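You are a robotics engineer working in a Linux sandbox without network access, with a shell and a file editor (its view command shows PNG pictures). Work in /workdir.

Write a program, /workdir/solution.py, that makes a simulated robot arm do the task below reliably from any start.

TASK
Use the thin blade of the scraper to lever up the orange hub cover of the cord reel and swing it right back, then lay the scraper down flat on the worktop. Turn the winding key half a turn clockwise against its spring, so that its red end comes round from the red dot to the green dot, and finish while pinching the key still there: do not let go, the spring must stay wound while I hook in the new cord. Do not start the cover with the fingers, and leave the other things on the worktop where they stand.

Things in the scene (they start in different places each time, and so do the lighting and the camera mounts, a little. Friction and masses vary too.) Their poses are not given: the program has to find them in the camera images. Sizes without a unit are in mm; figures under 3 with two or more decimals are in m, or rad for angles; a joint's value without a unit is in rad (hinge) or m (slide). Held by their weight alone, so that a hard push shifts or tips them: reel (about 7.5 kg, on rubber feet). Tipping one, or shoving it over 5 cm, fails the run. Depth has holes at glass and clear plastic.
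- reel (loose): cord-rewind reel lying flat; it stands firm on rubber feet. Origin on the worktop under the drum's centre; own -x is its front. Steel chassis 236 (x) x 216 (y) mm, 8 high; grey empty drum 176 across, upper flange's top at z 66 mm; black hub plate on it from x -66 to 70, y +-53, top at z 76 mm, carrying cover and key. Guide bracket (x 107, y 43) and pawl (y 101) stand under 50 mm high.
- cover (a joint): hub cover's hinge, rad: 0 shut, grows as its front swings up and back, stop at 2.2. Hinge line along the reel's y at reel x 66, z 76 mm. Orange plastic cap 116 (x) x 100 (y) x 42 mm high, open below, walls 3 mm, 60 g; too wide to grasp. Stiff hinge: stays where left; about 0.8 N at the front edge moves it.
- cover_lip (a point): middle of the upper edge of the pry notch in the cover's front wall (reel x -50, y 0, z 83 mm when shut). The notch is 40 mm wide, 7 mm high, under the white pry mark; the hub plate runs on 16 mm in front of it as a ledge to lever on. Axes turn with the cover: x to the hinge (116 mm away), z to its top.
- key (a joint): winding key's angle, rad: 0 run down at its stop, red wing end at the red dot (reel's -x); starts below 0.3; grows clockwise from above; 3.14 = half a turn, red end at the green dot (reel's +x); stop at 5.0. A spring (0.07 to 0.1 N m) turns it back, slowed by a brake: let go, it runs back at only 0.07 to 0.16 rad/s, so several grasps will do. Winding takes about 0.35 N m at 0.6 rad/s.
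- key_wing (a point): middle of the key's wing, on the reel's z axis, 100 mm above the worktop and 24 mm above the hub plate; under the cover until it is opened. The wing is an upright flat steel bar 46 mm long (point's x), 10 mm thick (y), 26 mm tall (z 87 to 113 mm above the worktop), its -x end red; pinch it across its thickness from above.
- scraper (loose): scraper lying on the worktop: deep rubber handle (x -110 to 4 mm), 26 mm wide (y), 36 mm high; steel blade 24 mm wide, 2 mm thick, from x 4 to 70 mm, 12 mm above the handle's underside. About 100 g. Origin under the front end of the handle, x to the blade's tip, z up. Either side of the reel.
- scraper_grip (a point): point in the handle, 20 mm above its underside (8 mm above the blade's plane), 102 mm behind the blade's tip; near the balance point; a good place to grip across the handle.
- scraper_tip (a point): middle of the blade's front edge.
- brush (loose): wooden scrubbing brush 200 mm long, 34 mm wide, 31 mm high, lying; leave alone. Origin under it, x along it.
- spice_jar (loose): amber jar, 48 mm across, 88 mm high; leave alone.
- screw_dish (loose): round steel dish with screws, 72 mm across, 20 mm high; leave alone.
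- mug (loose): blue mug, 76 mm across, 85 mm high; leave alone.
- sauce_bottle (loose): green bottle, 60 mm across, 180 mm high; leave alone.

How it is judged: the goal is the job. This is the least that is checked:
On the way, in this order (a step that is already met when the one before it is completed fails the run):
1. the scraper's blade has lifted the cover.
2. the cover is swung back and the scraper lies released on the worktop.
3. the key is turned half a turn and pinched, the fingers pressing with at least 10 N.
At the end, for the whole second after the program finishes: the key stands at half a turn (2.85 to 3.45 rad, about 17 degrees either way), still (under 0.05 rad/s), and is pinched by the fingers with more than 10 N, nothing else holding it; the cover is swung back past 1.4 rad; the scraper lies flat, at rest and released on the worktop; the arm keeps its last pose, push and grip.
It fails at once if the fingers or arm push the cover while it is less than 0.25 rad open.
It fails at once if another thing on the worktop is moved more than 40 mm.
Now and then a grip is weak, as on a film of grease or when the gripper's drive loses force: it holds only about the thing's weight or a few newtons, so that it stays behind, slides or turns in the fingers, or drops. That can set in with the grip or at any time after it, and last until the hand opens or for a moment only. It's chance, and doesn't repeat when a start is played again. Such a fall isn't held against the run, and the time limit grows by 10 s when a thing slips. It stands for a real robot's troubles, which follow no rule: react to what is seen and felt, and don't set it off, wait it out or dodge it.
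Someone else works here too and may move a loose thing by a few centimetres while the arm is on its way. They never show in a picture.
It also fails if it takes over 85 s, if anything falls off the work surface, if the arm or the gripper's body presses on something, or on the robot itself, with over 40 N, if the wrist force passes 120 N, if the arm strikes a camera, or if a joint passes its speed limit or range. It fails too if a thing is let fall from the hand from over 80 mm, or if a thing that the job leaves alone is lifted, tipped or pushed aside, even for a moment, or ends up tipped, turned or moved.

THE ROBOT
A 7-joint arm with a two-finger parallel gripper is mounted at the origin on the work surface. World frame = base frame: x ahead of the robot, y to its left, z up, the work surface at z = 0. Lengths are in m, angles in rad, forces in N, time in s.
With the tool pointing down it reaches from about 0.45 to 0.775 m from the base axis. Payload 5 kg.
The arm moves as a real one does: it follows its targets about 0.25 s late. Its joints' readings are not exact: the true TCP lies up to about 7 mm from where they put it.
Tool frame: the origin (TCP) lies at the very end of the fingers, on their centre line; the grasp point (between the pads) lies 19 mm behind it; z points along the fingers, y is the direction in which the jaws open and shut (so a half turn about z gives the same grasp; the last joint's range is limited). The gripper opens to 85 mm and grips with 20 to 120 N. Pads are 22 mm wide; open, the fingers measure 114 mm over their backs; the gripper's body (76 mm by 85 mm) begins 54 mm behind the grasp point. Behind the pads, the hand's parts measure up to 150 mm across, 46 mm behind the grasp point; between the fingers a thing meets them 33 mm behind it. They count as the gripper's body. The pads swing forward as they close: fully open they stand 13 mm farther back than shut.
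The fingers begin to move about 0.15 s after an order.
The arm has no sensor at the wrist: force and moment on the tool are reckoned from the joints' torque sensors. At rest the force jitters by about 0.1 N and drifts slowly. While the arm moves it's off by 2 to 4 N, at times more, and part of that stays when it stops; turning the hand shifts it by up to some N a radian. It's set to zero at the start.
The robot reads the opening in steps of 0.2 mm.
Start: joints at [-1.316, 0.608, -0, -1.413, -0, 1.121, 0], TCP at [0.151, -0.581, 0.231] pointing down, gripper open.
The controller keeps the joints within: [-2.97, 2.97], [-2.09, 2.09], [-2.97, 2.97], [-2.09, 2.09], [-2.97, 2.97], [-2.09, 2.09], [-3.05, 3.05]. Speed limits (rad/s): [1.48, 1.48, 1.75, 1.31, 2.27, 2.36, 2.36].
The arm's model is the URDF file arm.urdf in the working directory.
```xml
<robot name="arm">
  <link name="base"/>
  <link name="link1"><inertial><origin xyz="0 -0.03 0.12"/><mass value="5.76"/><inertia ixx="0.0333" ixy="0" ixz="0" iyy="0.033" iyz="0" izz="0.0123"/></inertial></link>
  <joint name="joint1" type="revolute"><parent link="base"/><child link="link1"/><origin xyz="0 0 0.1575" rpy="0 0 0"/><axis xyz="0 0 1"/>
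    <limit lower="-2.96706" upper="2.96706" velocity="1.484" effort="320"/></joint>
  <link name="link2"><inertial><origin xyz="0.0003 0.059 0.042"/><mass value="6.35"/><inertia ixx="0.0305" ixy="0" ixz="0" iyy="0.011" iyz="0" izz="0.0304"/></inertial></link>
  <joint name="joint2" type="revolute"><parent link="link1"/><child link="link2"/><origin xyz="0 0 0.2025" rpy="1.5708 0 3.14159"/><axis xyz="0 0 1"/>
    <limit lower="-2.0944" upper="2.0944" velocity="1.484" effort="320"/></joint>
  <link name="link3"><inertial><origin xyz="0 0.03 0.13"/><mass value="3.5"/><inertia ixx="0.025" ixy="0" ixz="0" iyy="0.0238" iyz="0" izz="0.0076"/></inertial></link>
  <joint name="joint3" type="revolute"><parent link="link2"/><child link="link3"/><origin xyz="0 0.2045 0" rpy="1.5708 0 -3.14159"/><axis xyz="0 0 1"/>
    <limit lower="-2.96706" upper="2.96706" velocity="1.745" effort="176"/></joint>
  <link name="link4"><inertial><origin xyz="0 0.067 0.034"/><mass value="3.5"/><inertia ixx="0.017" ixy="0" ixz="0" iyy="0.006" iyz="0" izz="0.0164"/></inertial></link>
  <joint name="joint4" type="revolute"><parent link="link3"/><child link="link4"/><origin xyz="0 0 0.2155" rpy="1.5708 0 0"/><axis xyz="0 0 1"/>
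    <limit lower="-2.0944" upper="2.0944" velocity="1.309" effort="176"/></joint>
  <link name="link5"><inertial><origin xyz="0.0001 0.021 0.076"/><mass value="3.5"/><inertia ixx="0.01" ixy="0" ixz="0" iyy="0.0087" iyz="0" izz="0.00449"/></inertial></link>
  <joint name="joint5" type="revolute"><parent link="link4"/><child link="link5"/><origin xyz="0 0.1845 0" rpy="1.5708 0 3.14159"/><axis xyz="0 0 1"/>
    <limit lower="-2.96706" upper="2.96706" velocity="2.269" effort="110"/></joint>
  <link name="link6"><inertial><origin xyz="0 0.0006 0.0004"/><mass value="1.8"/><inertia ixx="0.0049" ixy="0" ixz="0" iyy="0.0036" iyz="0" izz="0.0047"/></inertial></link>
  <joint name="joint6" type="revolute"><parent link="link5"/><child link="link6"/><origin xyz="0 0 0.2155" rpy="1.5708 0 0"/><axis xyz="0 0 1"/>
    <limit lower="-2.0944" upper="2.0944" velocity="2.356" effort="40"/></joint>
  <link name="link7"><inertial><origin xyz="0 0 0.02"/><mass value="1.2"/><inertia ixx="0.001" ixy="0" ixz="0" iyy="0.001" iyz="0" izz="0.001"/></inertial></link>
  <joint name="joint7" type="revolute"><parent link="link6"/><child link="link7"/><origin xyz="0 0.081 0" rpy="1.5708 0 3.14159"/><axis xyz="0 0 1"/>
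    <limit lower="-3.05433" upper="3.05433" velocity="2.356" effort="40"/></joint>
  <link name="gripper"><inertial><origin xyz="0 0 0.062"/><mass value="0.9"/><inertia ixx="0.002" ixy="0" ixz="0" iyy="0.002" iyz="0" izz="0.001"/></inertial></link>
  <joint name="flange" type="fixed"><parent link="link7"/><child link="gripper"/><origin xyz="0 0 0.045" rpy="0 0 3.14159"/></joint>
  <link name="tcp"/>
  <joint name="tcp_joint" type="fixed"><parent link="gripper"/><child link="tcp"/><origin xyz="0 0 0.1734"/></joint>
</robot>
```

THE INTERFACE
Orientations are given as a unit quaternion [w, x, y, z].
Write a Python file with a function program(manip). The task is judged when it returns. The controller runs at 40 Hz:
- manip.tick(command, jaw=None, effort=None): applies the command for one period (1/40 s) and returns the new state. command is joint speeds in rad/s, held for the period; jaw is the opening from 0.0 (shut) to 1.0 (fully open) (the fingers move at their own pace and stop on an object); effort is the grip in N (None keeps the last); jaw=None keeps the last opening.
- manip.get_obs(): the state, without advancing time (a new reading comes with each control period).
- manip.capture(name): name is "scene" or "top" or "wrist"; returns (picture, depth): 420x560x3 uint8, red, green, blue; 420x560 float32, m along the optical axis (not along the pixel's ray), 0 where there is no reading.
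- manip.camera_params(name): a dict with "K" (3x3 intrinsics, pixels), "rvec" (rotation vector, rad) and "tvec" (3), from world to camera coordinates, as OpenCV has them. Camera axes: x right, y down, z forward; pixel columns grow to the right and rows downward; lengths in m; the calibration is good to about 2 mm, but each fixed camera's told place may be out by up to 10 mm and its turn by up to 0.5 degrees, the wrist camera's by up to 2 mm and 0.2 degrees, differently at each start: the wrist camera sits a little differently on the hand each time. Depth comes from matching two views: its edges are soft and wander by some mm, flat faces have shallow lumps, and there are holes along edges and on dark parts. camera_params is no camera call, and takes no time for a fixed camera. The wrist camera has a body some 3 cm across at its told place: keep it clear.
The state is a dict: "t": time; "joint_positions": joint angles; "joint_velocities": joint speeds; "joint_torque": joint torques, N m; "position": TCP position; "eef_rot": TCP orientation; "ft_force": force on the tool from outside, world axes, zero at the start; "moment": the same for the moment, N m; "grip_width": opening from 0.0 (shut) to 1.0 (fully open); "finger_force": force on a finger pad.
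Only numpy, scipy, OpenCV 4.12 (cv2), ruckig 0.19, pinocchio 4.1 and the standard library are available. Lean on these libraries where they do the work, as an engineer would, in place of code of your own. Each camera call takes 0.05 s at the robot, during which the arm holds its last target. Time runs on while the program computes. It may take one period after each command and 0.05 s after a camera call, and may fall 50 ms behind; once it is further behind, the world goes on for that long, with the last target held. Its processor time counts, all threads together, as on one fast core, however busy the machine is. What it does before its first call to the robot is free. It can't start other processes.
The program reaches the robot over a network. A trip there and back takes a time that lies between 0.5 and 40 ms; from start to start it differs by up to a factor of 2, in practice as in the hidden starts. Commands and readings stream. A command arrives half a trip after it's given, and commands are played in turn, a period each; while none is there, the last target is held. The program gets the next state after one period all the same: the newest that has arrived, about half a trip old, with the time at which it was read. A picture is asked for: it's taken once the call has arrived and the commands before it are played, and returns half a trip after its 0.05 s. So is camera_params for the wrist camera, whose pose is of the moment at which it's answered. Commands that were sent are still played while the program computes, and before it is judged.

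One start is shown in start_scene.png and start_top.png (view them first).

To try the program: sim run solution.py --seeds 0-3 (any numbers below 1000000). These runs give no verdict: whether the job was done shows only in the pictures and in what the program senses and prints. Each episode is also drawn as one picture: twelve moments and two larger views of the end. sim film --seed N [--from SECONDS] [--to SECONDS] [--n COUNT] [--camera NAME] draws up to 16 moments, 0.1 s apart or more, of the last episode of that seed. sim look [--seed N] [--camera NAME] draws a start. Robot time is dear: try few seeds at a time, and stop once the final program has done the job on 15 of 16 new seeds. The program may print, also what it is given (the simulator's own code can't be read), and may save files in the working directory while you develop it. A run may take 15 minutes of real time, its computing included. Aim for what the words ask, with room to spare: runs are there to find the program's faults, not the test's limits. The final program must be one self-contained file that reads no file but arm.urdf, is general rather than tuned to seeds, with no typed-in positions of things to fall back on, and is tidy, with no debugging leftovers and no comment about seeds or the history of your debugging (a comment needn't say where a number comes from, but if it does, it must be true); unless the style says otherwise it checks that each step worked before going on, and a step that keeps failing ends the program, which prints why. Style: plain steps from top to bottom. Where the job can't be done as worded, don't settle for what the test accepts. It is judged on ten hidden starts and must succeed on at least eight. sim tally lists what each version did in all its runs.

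View /workdir/start_scene.png

View /workdir/start_top.png

```bash
cd /workdir; ls -la; sim --help; sim run --help; sim look --help; sim film --help; nproc; python -V
```

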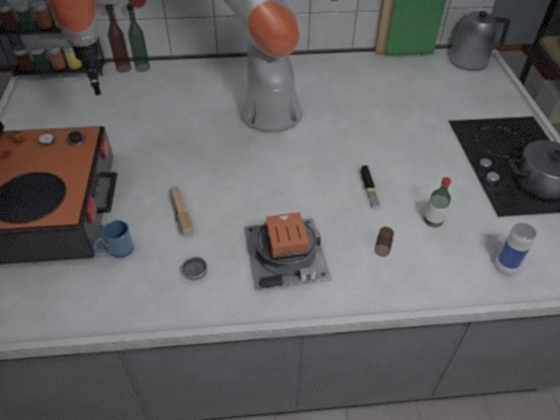

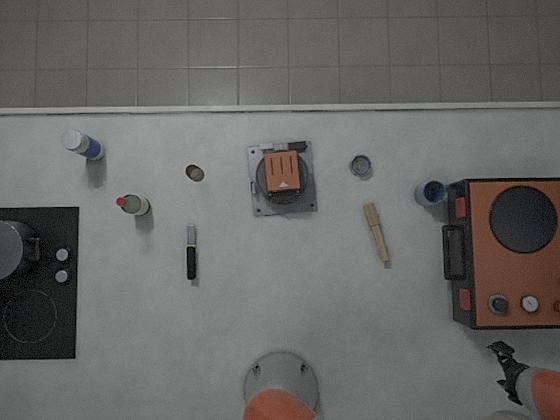

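```text
total 636
drwxr-xr-x  3 agent agent   4096 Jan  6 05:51 .
drwxr-xr-x 23 root  root    4096 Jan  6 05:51 ..
-rw-r--r--  1 agent agent   3293 Jan  1  1970 arm.urdf
drwxr-xr-x  2 agent agent   4096 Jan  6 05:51 pics
-rw-r--r--  1 agent agent 300415 Jan  1  1970 start_scene.png
-rw-r--r--  1 agent agent 331529 Jan  1  1970 start_top.png
usage: sim [-h] {run,look,film,tally} ...

positional arguments:
  {run,look,film,tally}

options:
  -h, --help            show this help message and exit
usage: sim run [-h] [--seeds SEEDS] [--film] program

positional arguments:
  program

options:
  -h, --help     show this help message and exit
  --seeds SEEDS
  --film
usage: sim look [-h] [--seed SEED] [--camera CAMERA]

options:
  -h, --help       show this help message and exit
  --seed SEED
  --camera CAMERA
usage: sim film [-h] [--seed SEED] [--from START] [--to STOP] [--n N]
                [--camera CAMERA]

options:
  -h, --help       show this help message and exit
  --seed SEED
  --from START
  --to STOP
  --n N
  --camera CAMERA
4
Python 3.13.15
```

```bash
cd /workdir; for s in 1 2 3 4 5 6; do sim look --seed $s --camera top; done; sim look --seed 1 --camera wrist; sim look --seed 1;  ls pics; sim tally; cat arm.urdf | head -5; python -c "import cv2,pinocchio,ruckig,scipy;print('ok')"; python -c "import matplotlib"
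```

```text
picture: /workdir/pics/look_1.png
picture: /workdir/pics/look_2.png
picture: /workdir/pics/look_3.png
picture: /workdir/pics/look_4.png
picture: /workdir/pics/look_5.png
picture: /workdir/pics/look_6.png
picture: /workdir/pics/look_7.png
picture: /workdir/pics/look_8.png
look_1.png
look_2.png
look_3.png
look_4.png
look_5.png
look_6.png
look_7.png
look_8.png
no runs yet
<robot name="arm">
  <link name="base"/>
  <link name="link1"><inertial><origin xyz="0 -0.03 0.12"/><mass value="5.76"/><inertia ixx="0.0333" ixy="0" ixz="0" iyy="0.033" iyz="0" izz="0.0123"/></inertial></link>
  <joint name="joint1" type="revolute"><parent link="base"/><child link="link1"/><origin xyz="0 0 0.1575" rpy="0 0 0"/><axis xyz="0 0 1"/>
    <limit lower="-2.96706" upper="2.96706" velocity="1.484" effort="320"/></joint>
ok
Traceback (most recent call last):
  File "<string>", line 1, in <module>
    import matplotlib
ModuleNotFoundError: No module named 'matplotlib'
```

```bash
cd /workdir; python -c "
import cv2,numpy as np
im=[cv2.imread(f'pics/look_{i}.png') for i in range(1,9)]
print([i.shape for i in im])
cv2.imwrite('m.png',np.vstack([np.hstack(im[0:3]),np.hstack(im[3:6]),np.hstack(im[6:8]+[im[7]*0])]))"
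```

View /workdir/m.png

```text
[(420, 560, 3), (420, 560, 3), (420, 560, 3), (420, 560, 3), (420, 560, 3), (420, 560, 3), (420, 560, 3), (420, 560, 3)]
```

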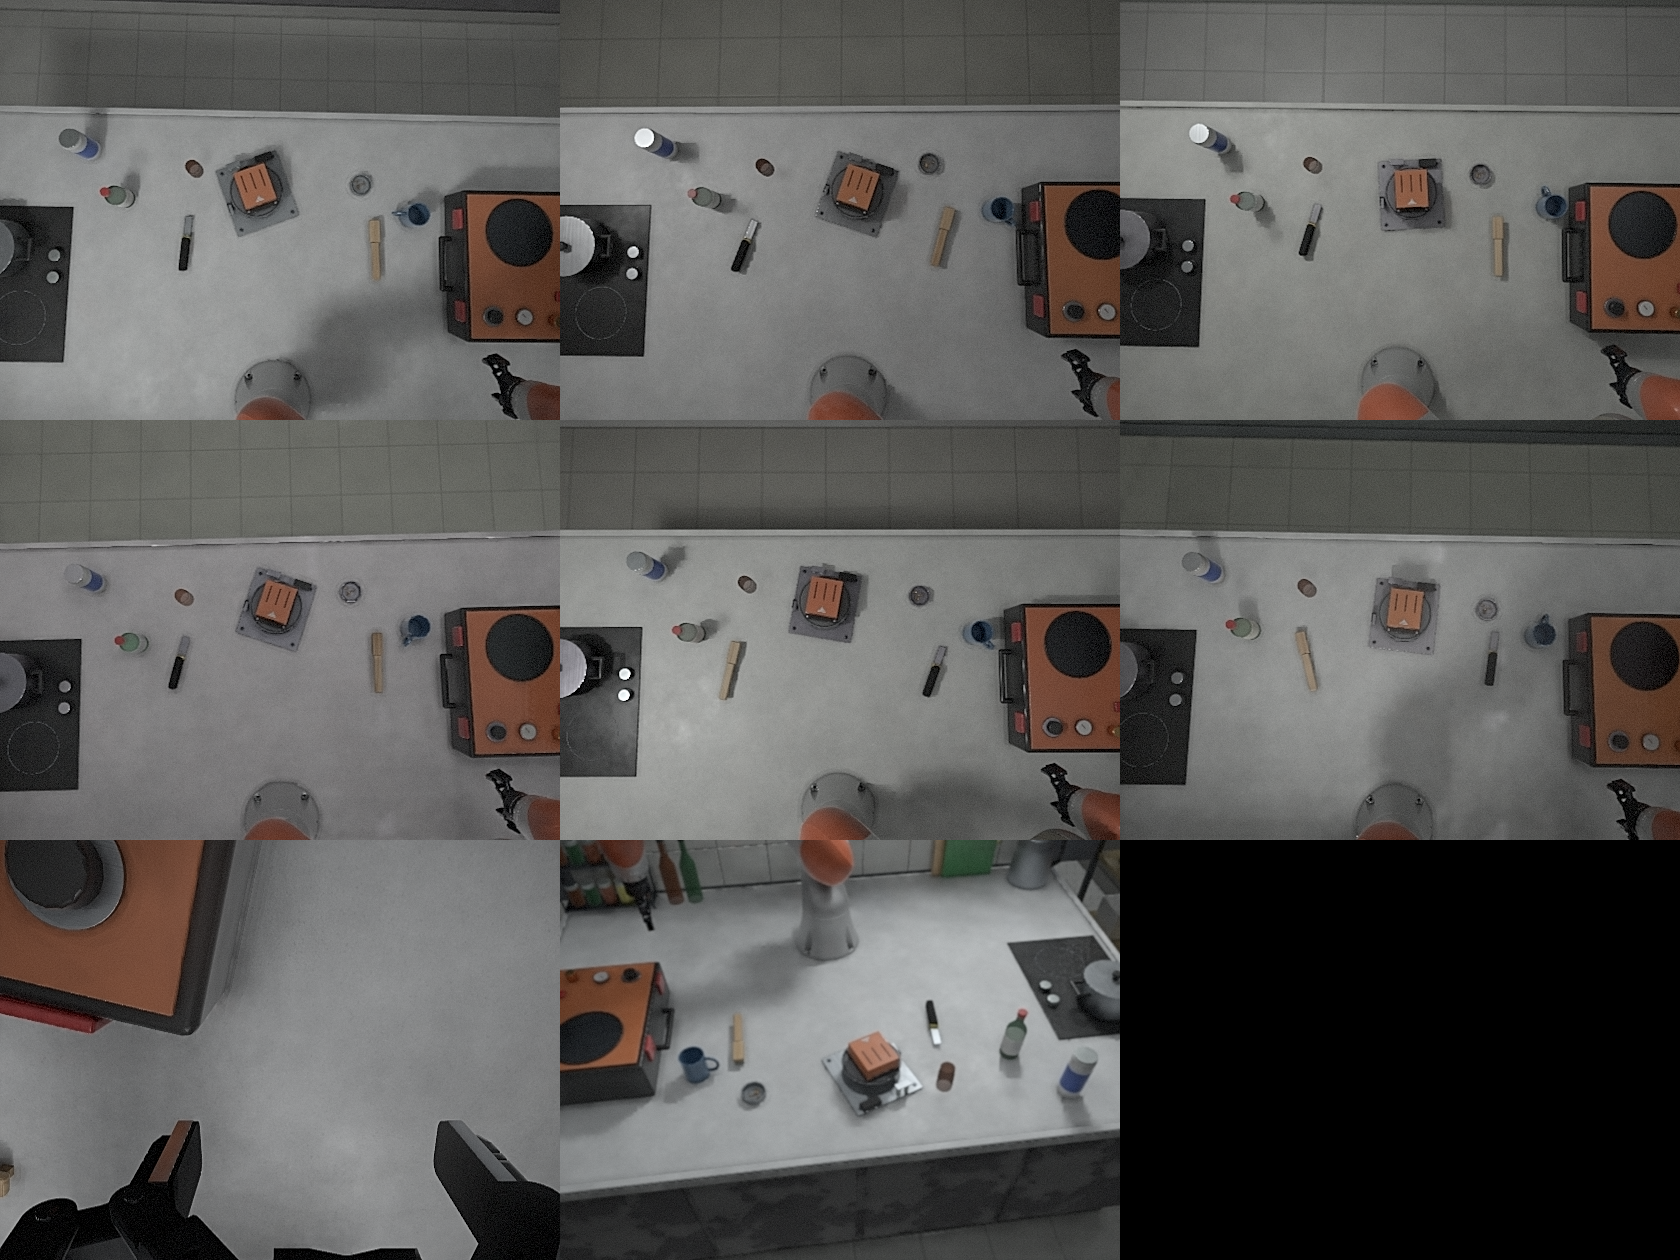

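```bash
mkdir -p /workdir/dev /workdir/data; cd /workdir; cat > dev/probe1.py <<'E'
import numpy as np, pinocchio as pin, pickle, time, os
from scipy.spatial.transform import Rotation as Rot
M=pin.buildModelFromUrdf("arm.urdf"); D=M.createData(); F=M.getFrameId("tcp")
def fk(q):
    pin.framesForwardKinematics(M,D,q); return D.oMf[F].homogeneous.copy()
def ik(T,q):
    q=q.copy(); fr=[0,1,3,4,5,6]
    for _ in range(50):
        C=fk(q); e=np.r_[T[:3,3]-C[:3,3],pin.log3(T[:3,:3]@C[:3,:3].T)]
        if np.abs(e).max()<1e-6: break
        J=pin.computeFrameJacobian(M,D,q,F,pin.LOCAL_WORLD_ALIGNED)[:,fr]
        d=np.linalg.solve(J,e); q[fr]+=d/max(1,np.abs(d).max()/0.3)
    return q
def program(m):
    o=m.get_obs(); print(o); q=np.array(o['joint_positions']); T0=fk(q); print(T0)
    log=[]; shots=[]
    def shot(n):
        p=m.camera_params(n); i,d=m.capture(n); shots.append((n,p,i,d,m.get_obs()))
    for n in('top','scene','wrist'): shot(n)
    def go(p,dur):
        nonlocal q
        T=np.eye(4); T[:3,:3]=Rot.from_euler('z',1.316).as_matrix()@T0[:3,:3]; T[:3,3]=p
        g=q.copy(); g[0]=np.arctan2(p[1],p[0]); g=ik(T,g); q0=q.copy(); n=int(dur*40); print(g)
        for k in range(1,n+30):
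            s=min(1,k/n); s=s*s*(3-2*s); t=q0+(g-q0)*s; o=m.tick((t-q)*40); q=t; log.append((q,o))
    go([0.151,-0.581,0.33],1.0)
    go([0.48,-0.3,0.28],2); shot('wrist')
    go([0.48,0.3,0.28],2); shot('wrist')
    go([0.52,0,0.25],1.5); shot('wrist')
    go([0.47,0,0.16],1.5); shot('wrist'); shot('top'); shot('scene')
    for k in range(50): o=m.tick(np.zeros(7),jaw=0.0); log.append((q,o))
    shot('wrist')
    pickle.dump((shots,log),open(f'data/p1_{int(time.time()*1000)%10**8}.pkl','wb'))
E
sim run dev/probe1.py --seeds 1-1; ls data
```

```text
seed 1: ran (14.69 s)
  peaks (forces smoothed over 0.04 s; joint_speed as a share of its limit): {'wrist_N': 1.55, 'joint_speed': 0.76}
  printed:
    {'t': 0.0, 'joint_positions': array([-1.31599511e+00,  6.07812834e-01,  5.16050299e-06, -1.41321853e+00,
            7.73407162e-06,  1.12061427e+00, -1.16391198e-05]), 'joint_velocities': array([-2.35321901e-03, -8.31401826e-05,  2.98767263e-03,  2.22331239e-03,
            1.69415227e-03,  2.08259892e-03,  1.25721611e-03]), 'joint_torque': array([-4.31659742e-03, -5.82459949e+01, -5.55763874e-01,  2.38620922e+01,
           -6.45793961e-01,  1.16246594e-02,  4.86705479e-03]), 'position': array([ 0.15122984, -0.58060056,  0.23130672]), 'eef_rot': array([-2.01185073e-05,  7.91222204e-01, -6.11528759e-01, -1.79267492e-05]), 'ft_force': array([0., 0., 0.]), 'moment': array([ 0.00546274, -0.01249849,  0.00369781]), 'finger_force': 0.0, 'grip_width': 1.0002810304449647}
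    [[ 2.52067493e-01 -9.67709656e-01 -2.61029615e-06  1.51228979e-01]
     [-9.67709655e-01 -2.52067493e-01  5.68039101e-05 -5.80599497e-01]
     [-5.56276632e-05 -1.17924105e-05 -9.99999998e-01  2.31304926e-01]
     [ 0.00000000e+00  0.00000000e+00  0.00000000e+00  1.00000000e+00]]
    [-1.31650101e+00  5.27439184e-01  5.16050299e-06 -1.27934038e+00
     -5.57335774e-05  1.33483584e+00 -1.31649989e+00]
    [-5.58591439e-01  4.85706901e-01  5.16050299e-06 -1.47494851e+00
     -2.57676236e-05  1.18098801e+00 -5.58593534e-01]
    [ 5.58576003e-01  4.85698635e-01  5.16050299e-06 -1.47496105e+00
      3.79788067e-05  1.18097124e+00  5.58549682e-01]
    [-1.05050459e-05  4.17921448e-01  5.16050299e-06 -1.66052827e+00
      7.73229151e-06  1.06319591e+00 -2.59254350e-05]
    [-1.24014886e-05  4.50882032e-01  5.16050299e-06 -1.89050974e+00
      7.18995800e-06  8.00253855e-01 -3.05117003e-05]
seed 1 drawn, picture: /workdir/pics/film_1_1.png
1 run
p1_14831700.pkl
```

```bash
cd /workdir; cat > dev/v1.py <<'E'
import pickle,glob,cv2,numpy as np,sys
sys.path.insert(0,'dev')
from probe1 import fk
np.set_printoptions(precision=4,suppress=True,linewidth=150)
shots,log=pickle.load(open(glob.glob('data/p1*')[0],'rb'))
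rows=[]
for n,p,i,d,o in shots:
    R=cv2.Rodrigues(np.array(p['rvec']))[0]; T=np.eye(4);T[:3,:3]=R.T;T[:3,3]=-R.T@np.array(p['tvec']).ravel()
    print(n,np.array(p['K']).ravel(), T[:3,3])
    if n=='wrist': print(np.linalg.inv(fk(o['joint_positions']))@T)
    v,u=np.mgrid[:420,:560];K=np.array(p['K'])
    P=np.dstack([(u-K[0,2])/K[0,0]*d,(v-K[1,2])/K[1,1]*d,d])@T[:3,:3].T+T[:3,3]
    h=cv2.applyColorMap(np.clip((P[...,2]+.01)/.15*255,0,255).astype('u1'),cv2.COLORMAP_TURBO);h[d==0]=0
    print('median z',np.median(P[...,2][d>0]),'min d',d[d>0].min())
    rows.append(np.hstack([i[...,::-1],h]))
cv2.imwrite('m.png',np.vstack([np.hstack([rows[0],rows[1]]),np.hstack([rows[3],rows[4]]),np.hstack([rows[5],rows[6]]),np.hstack([rows[7],rows[9]])]))
for q,o in log[::8]: print(round(o['t'],3),(o['joint_positions']-q)[[0,1,3]],o['ft_force'],o['moment'],round(o['grip_width'],3),o['finger_force'])
E
python dev/v1.py
```

View /workdir/m.png

```text
top [400.5984   0.     284.0666   0.     400.5984 207.2175   0.       0.       1.    ] [0.4813 0.0073 1.338 ]
median z -0.003937024820267698 min d 0.7392004
scene [519.5138   0.     280.7211   0.     519.5138 208.5665   0.       0.       1.    ] [ 1.624  -0.1256  1.2192]
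median z -0.0031250340480353245 min d 1.3025507
wrist [402.2807   0.     278.4205   0.     402.2807 204.7418   0.       0.       1.    ] [ 0.187  -0.6522  0.3745]
[[ 0.0013 -0.9534 -0.3018  0.0783]
 [ 1.      0.0012  0.0003 -0.0165]
 [ 0.0001 -0.3018  0.9534 -0.1432]
 [ 0.      0.      0.      1.    ]]
median z 0.003414130537938098 min d 0.074017495
wrist [402.2807   0.     278.4205   0.     402.2807 204.7418   0.       0.       1.    ] [ 0.5583 -0.2835  0.4232]
[[ 0.0013 -0.9533 -0.3019  0.0783]
 [ 1.      0.0013  0.0002 -0.0165]
 [ 0.0002 -0.3019  0.9533 -0.1432]
 [ 0.      0.      0.      1.    ]]
median z 0.003349100515306236 min d 0.07374141
wrist [402.2807   0.     278.4205   0.     402.2807 204.7418   0.       0.       1.    ] [0.5584 0.3164 0.4232]
[[ 0.0013 -0.9534 -0.3018  0.0784]
 [ 1.      0.0012  0.0003 -0.0165]
 [ 0.0001 -0.3018  0.9534 -0.1432]
 [ 0.      0.      0.      1.    ]]
median z 0.0035956956133088025 min d 0.07365747
wrist [402.2807   0.     278.4205   0.     402.2807 204.7418   0.       0.       1.    ] [0.5984 0.0167 0.3932]
[[ 0.0013 -0.9534 -0.3018  0.0783]
 [ 1.      0.0013  0.0003 -0.0166]
 [ 0.0001 -0.3018  0.9534 -0.1432]
 [ 0.      0.      0.      1.    ]]
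median z 0.003231671219083798 min d 0.07370509
wrist [402.2807   0.     278.4205   0.     402.2807 204.7418   0.       0.       1.    ] [0.5484 0.0165 0.3033]
[[ 0.0013 -0.9534 -0.3018  0.0783]
 [ 1.      0.0013  0.0003 -0.0166]
 [ 0.0001 -0.3018  0.9534 -0.1432]
 [ 0.      0.      0.      1.    ]]
median z 0.002850436403631862 min d 0.07410293
top [400.5984   0.     284.0666   0.     400.5984 207.2175   0.       0.       1.    ] [0.4813 0.0073 1.338 ]
median z -0.0036126612151373694 min d 0.5548206
scene [519.5138   0.     280.7211   0.     519.5138 208.5665   0.       0.       1.    ] [ 1.624  -0.1256  1.2192]
median z -0.0033756860870455263 min d 1.2495375
wrist [402.2807   0.     278.4205   0.     402.2807 204.7418   0.       0.       1.    ] [0.5483 0.0165 0.3032]
[[ 0.0013 -0.9534 -0.3018  0.0783]
 [ 1.      0.0013  0.0003 -0.0166]
 [ 0.0001 -0.3018  0.9534 -0.1432]
 [ 0.      0.      0.      1.    ]]
median z 0.002985979051334131 min d 0.074112006
0.175 [ 0.      0.0002 -0.0002] [ 0.0179 -0.042  -0.1047] [ 0.0022 -0.0094  0.0081] 1.0 0.0
0.375 [ 0.0001  0.0092 -0.0153] [ 0.1553  0.53   -1.1989] [0.0767 0.0004 0.0042] 1.0 0.0
0.575 [ 0.0001  0.0211 -0.035 ] [ 1.0166  0.4692 -0.7703] [ 0.0425 -0.0116  0.0717] 1.0 0.0
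0.775 [ 0.0002  0.0267 -0.0445] [ 0.7091  2.2032 -2.0198] [0.1615 0.0343 0.1211] 1.0 0.0
0.975 [ 0.0001  0.0238 -0.0396] [1.0309 3.886  0.2401] [ 0.0806 -0.0379  0.2779] 1.0 0.0
1.175 [ 0.      0.0118 -0.0197] [2.0714 4.1752 0.5023] [ 0.1105 -0.0669  0.402 ] 1.0 0.0
1.375 [ 0.      0.003  -0.0051] [1.3644 4.0575 1.6009] [ 0.066  -0.1296  0.3647] 1.0 0.0
1.575 [ 0.      0.0006 -0.0011] [1.62   4.0949 1.1161] [ 0.0697 -0.1189  0.3647] 1.0 0.0
1.775 [ 0.      0.0001 -0.0002] [1.5346 3.9948 0.9686] [ 0.0919 -0.1232  0.3525] 1.0 0.0
1.975 [-0.0054  0.0003  0.0014] [1.3061 3.8686 1.0219] [ 0.0683 -0.1131  0.3665] 1.0 0.0
2.175 [-0.0376  0.002   0.0097] [-0.2689  3.5258  0.3731] [0.0749 0.0142 0.3047] 1.0 0.0
2.375 [-0.0748  0.0041  0.0193] [-0.046   4.3615 -0.0518] [0.1047 0.0358 0.3913] 1.0 0.0
2.575 [-0.1047  0.0058  0.027 ] [-0.1107  4.4186 -0.4489] [0.1209 0.0493 0.3929] 1.0 0.0
2.775 [-0.1246  0.0069  0.0322] [-0.2271  4.009  -0.4447] [0.1129 0.0718 0.3549] 1.0 0.0
2.975 [-0.1336  0.0074  0.0345] [0.0933 3.6718 0.1983] [ 0.0789 -0.0285  0.3318] 1.0 0.0
3.175 [-0.1318  0.0073  0.0341] [1.8034 3.9131 0.2396] [ 0.0856 -0.0784  0.3596] 1.0 0.0
3.375 [-0.119   0.0065  0.0308] [0.9672 4.7157 0.0474] [ 0.1262 -0.0643  0.3854] 1.0 0.0
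3.575 [-0.0953  0.0053  0.0246] [ 3.078   5.6416 -0.3542] [ 0.1689 -0.0848  0.4829] 1.0 0.0
3.775 [-0.0605  0.0034  0.0157] [ 1.6787  6.2061 -2.2805] [0.2322 0.1194 0.4766] 1.0 0.0
3.975 [-0.0206  0.0011  0.0054] [ 1.198   5.5194 -0.2962] [ 0.1899 -0.042   0.3754] 1.0 0.0
4.175 [-0.0049  0.0003  0.0013] [ 0.8982  5.2933 -0.8202] [0.1709 0.0172 0.4133] 1.0 0.0
4.375 [-0.0011  0.      0.0003] [ 0.3694  5.0755 -1.0635] [0.1661 0.0702 0.4105] 1.0 0.0
4.575 [-0.0002  0.      0.0001] [ 0.4142  4.8025 -1.1949] [0.1519 0.082  0.3833] 1.0 0.0
4.833 [-0.0227 -0.     -0.    ] [-0.0466  4.2062 -0.7886] [0.1068 0.0691 0.4012] 1.0 0.0
5.033 [-0.0765 -0.      0.    ] [0.1985 2.6445 0.1123] [0.0412 0.0005 0.3364] 1.0 0.0
5.233 [-0.1283  0.      0.    ] [1.1942 4.6871 0.6941] [ 0.061  -0.0965  0.4891] 1.0 0.0
5.433 [-0.1672  0.      0.    ] [0.7461 1.7192 0.3778] [ 0.009  -0.0555  0.2218] 1.0 0.0
5.633 [-0.1905  0.      0.0001] [0.7296 2.828  0.367 ] [ 0.0343 -0.0376  0.2595] 1.0 0.0
5.833 [-0.1979  0.      0.0001] [ 2.3307  3.5824 -0.1593] [ 0.1102 -0.074   0.3372] 1.0 0.0
6.033 [-0.1892  0.      0.    ] [2.0985 3.5465 0.7598] [ 0.1027 -0.1177  0.295 ] 1.0 0.0
6.233 [-0.1642  0.      0.0001] [ 1.01    5.4682 -0.0534] [ 0.168  -0.0336  0.3712] 1.0 0.0
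6.433 [-0.1231  0.      0.    ] [ 1.1487  5.9408 -0.4116] [0.1899 0.0097 0.3904] 1.0 0.0
6.633 [-0.0658 -0.      0.    ] [2.5715 5.6451 0.1175] [ 0.1932 -0.0548  0.4261] 1.0 0.0
6.833 [-0.018  0.     0.   ] [1.4959 5.6862 0.0945] [ 0.168  -0.0413  0.4294] 1.0 0.0
7.033 [-0.0041 -0.      0.    ] [2.9278 4.7211 0.1677] [ 0.1235 -0.0914  0.4356] 1.0 0.0
7.233 [-0.0008 -0.      0.    ] [2.6372 4.1374 0.2389] [ 0.1045 -0.0899  0.3895] 1.0 0.0
7.483 [0.0017 0.0002 0.0006] [2.3605 4.113  0.318 ] [ 0.1041 -0.0926  0.3889] 1.0 0.0
7.683 [0.0358 0.0043 0.0119] [2.1868 5.1667 0.5581] [ 0.1594 -0.0754  0.4174] 1.0 0.0
7.883 [0.0803 0.0098 0.0266] [2.0178 5.2154 0.4615] [ 0.1776 -0.0813  0.3839] 1.0 0.0
8.083 [0.1132 0.0137 0.0376] [1.5049 5.5575 1.1595] [ 0.1479 -0.1262  0.4199] 1.0 0.0
8.283 [0.1288 0.0156 0.0428] [0.6744 4.6378 0.7934] [ 0.1201 -0.0897  0.3479] 1.0 0.0
8.483 [0.1255 0.0152 0.0417] [1.6461 4.7289 0.6035] [ 0.1064 -0.1243  0.4136] 1.0 0.0
8.683 [0.1031 0.0125 0.0344] [1.3179 3.649  0.0047] [ 0.0764 -0.0688  0.3627] 1.0 0.0
8.883 [0.0616 0.0074 0.0205] [0.8034 3.6419 0.7915] [ 0.0738 -0.1063  0.4086] 1.0 0.0
9.083 [0.0181 0.0022 0.0061] [ 1.7705  3.2402 -0.3905] [ 0.0786 -0.0189  0.3806] 1.0 0.0
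9.283 [0.0042 0.0005 0.0014] [1.349  4.2623 0.2037] [ 0.0964 -0.0411  0.3823] 1.0 0.0
9.483 [0.0009 0.0001 0.0003] [1.4567 4.3298 0.2813] [ 0.0982 -0.058   0.3895] 1.0 0.0
9.733 [ 0.0001 -0.      0.0002] [1.4585 4.5317 0.5307] [ 0.124  -0.0785  0.4   ] 1.0 0.0
9.933 [ 0.     -0.0018  0.0125] [1.347  4.4693 0.7289] [ 0.0974 -0.072   0.3792] 1.0 0.0
10.133 [-0.     -0.0045  0.0309] [1.9068 3.7278 1.3497] [ 0.0796 -0.1293  0.3342] 1.0 0.0
10.333 [-0.     -0.0065  0.0453] [2.106  3.7293 0.6666] [ 0.0861 -0.0973  0.3548] 1.0 0.0
10.533 [-0.     -0.0076  0.0526] [2.2465 5.0072 0.9156] [ 0.1101 -0.1334  0.4718] 1.0 0.0
10.733 [ 0.     -0.0075  0.0522] [2.6813 3.9307 0.2177] [ 0.1024 -0.0829  0.3868] 1.0 0.0
10.933 [-0.     -0.0064  0.0441] [ 2.7906  4.1545 -0.2501] [ 0.1085 -0.0614  0.4035] 1.0 0.0
11.133 [-0.    -0.004  0.028] [ 2.5305  4.6237 -1.0466] [0.1331 0.0004 0.42  ] 1.0 0.0
11.333 [-0.     -0.0012  0.0089] [ 2.1907  3.6964 -0.4695] [ 0.0889 -0.0395  0.3503] 1.0 0.0
11.533 [-0.     -0.0003  0.0021] [ 2.774   3.332  -0.0753] [ 0.1132 -0.0623  0.3373] 1.0 0.0
11.733 [-0.     -0.0001  0.0005] [ 2.7561  3.4451 -0.3844] [ 0.111  -0.0543  0.3439] 1.0 0.0
11.933 [ 0.     -0.      0.0002] [ 2.7122  3.3078 -0.2666] [ 0.0966 -0.0478  0.3332] 1.0 0.0
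12.292 [-0. -0.  0.] [ 2.7642  3.3204 -0.1696] [ 0.0975 -0.0428  0.3343] 0.934 0.0
12.492 [-0. -0.  0.] [ 2.7384  3.2893 -0.1477] [ 0.097  -0.0561  0.3151] 0.603 0.0
12.692 [ 0. -0.  0.] [ 2.6776  3.366  -0.089 ] [ 0.0766 -0.0659  0.3217] 0.237 0.0
12.892 [-0. -0.  0.] [ 2.7399  3.2624 -0.2127] [ 0.098  -0.0702  0.3272] 0.0 0.0
13.092 [ 0. -0.  0.] [ 2.771   3.319  -0.2447] [ 0.0985 -0.0512  0.3323] 0.0 0.0
13.292 [-0. -0.  0.] [ 2.6593  3.2814 -0.1408] [ 0.0877 -0.0601  0.3331] 0.0 0.0
```

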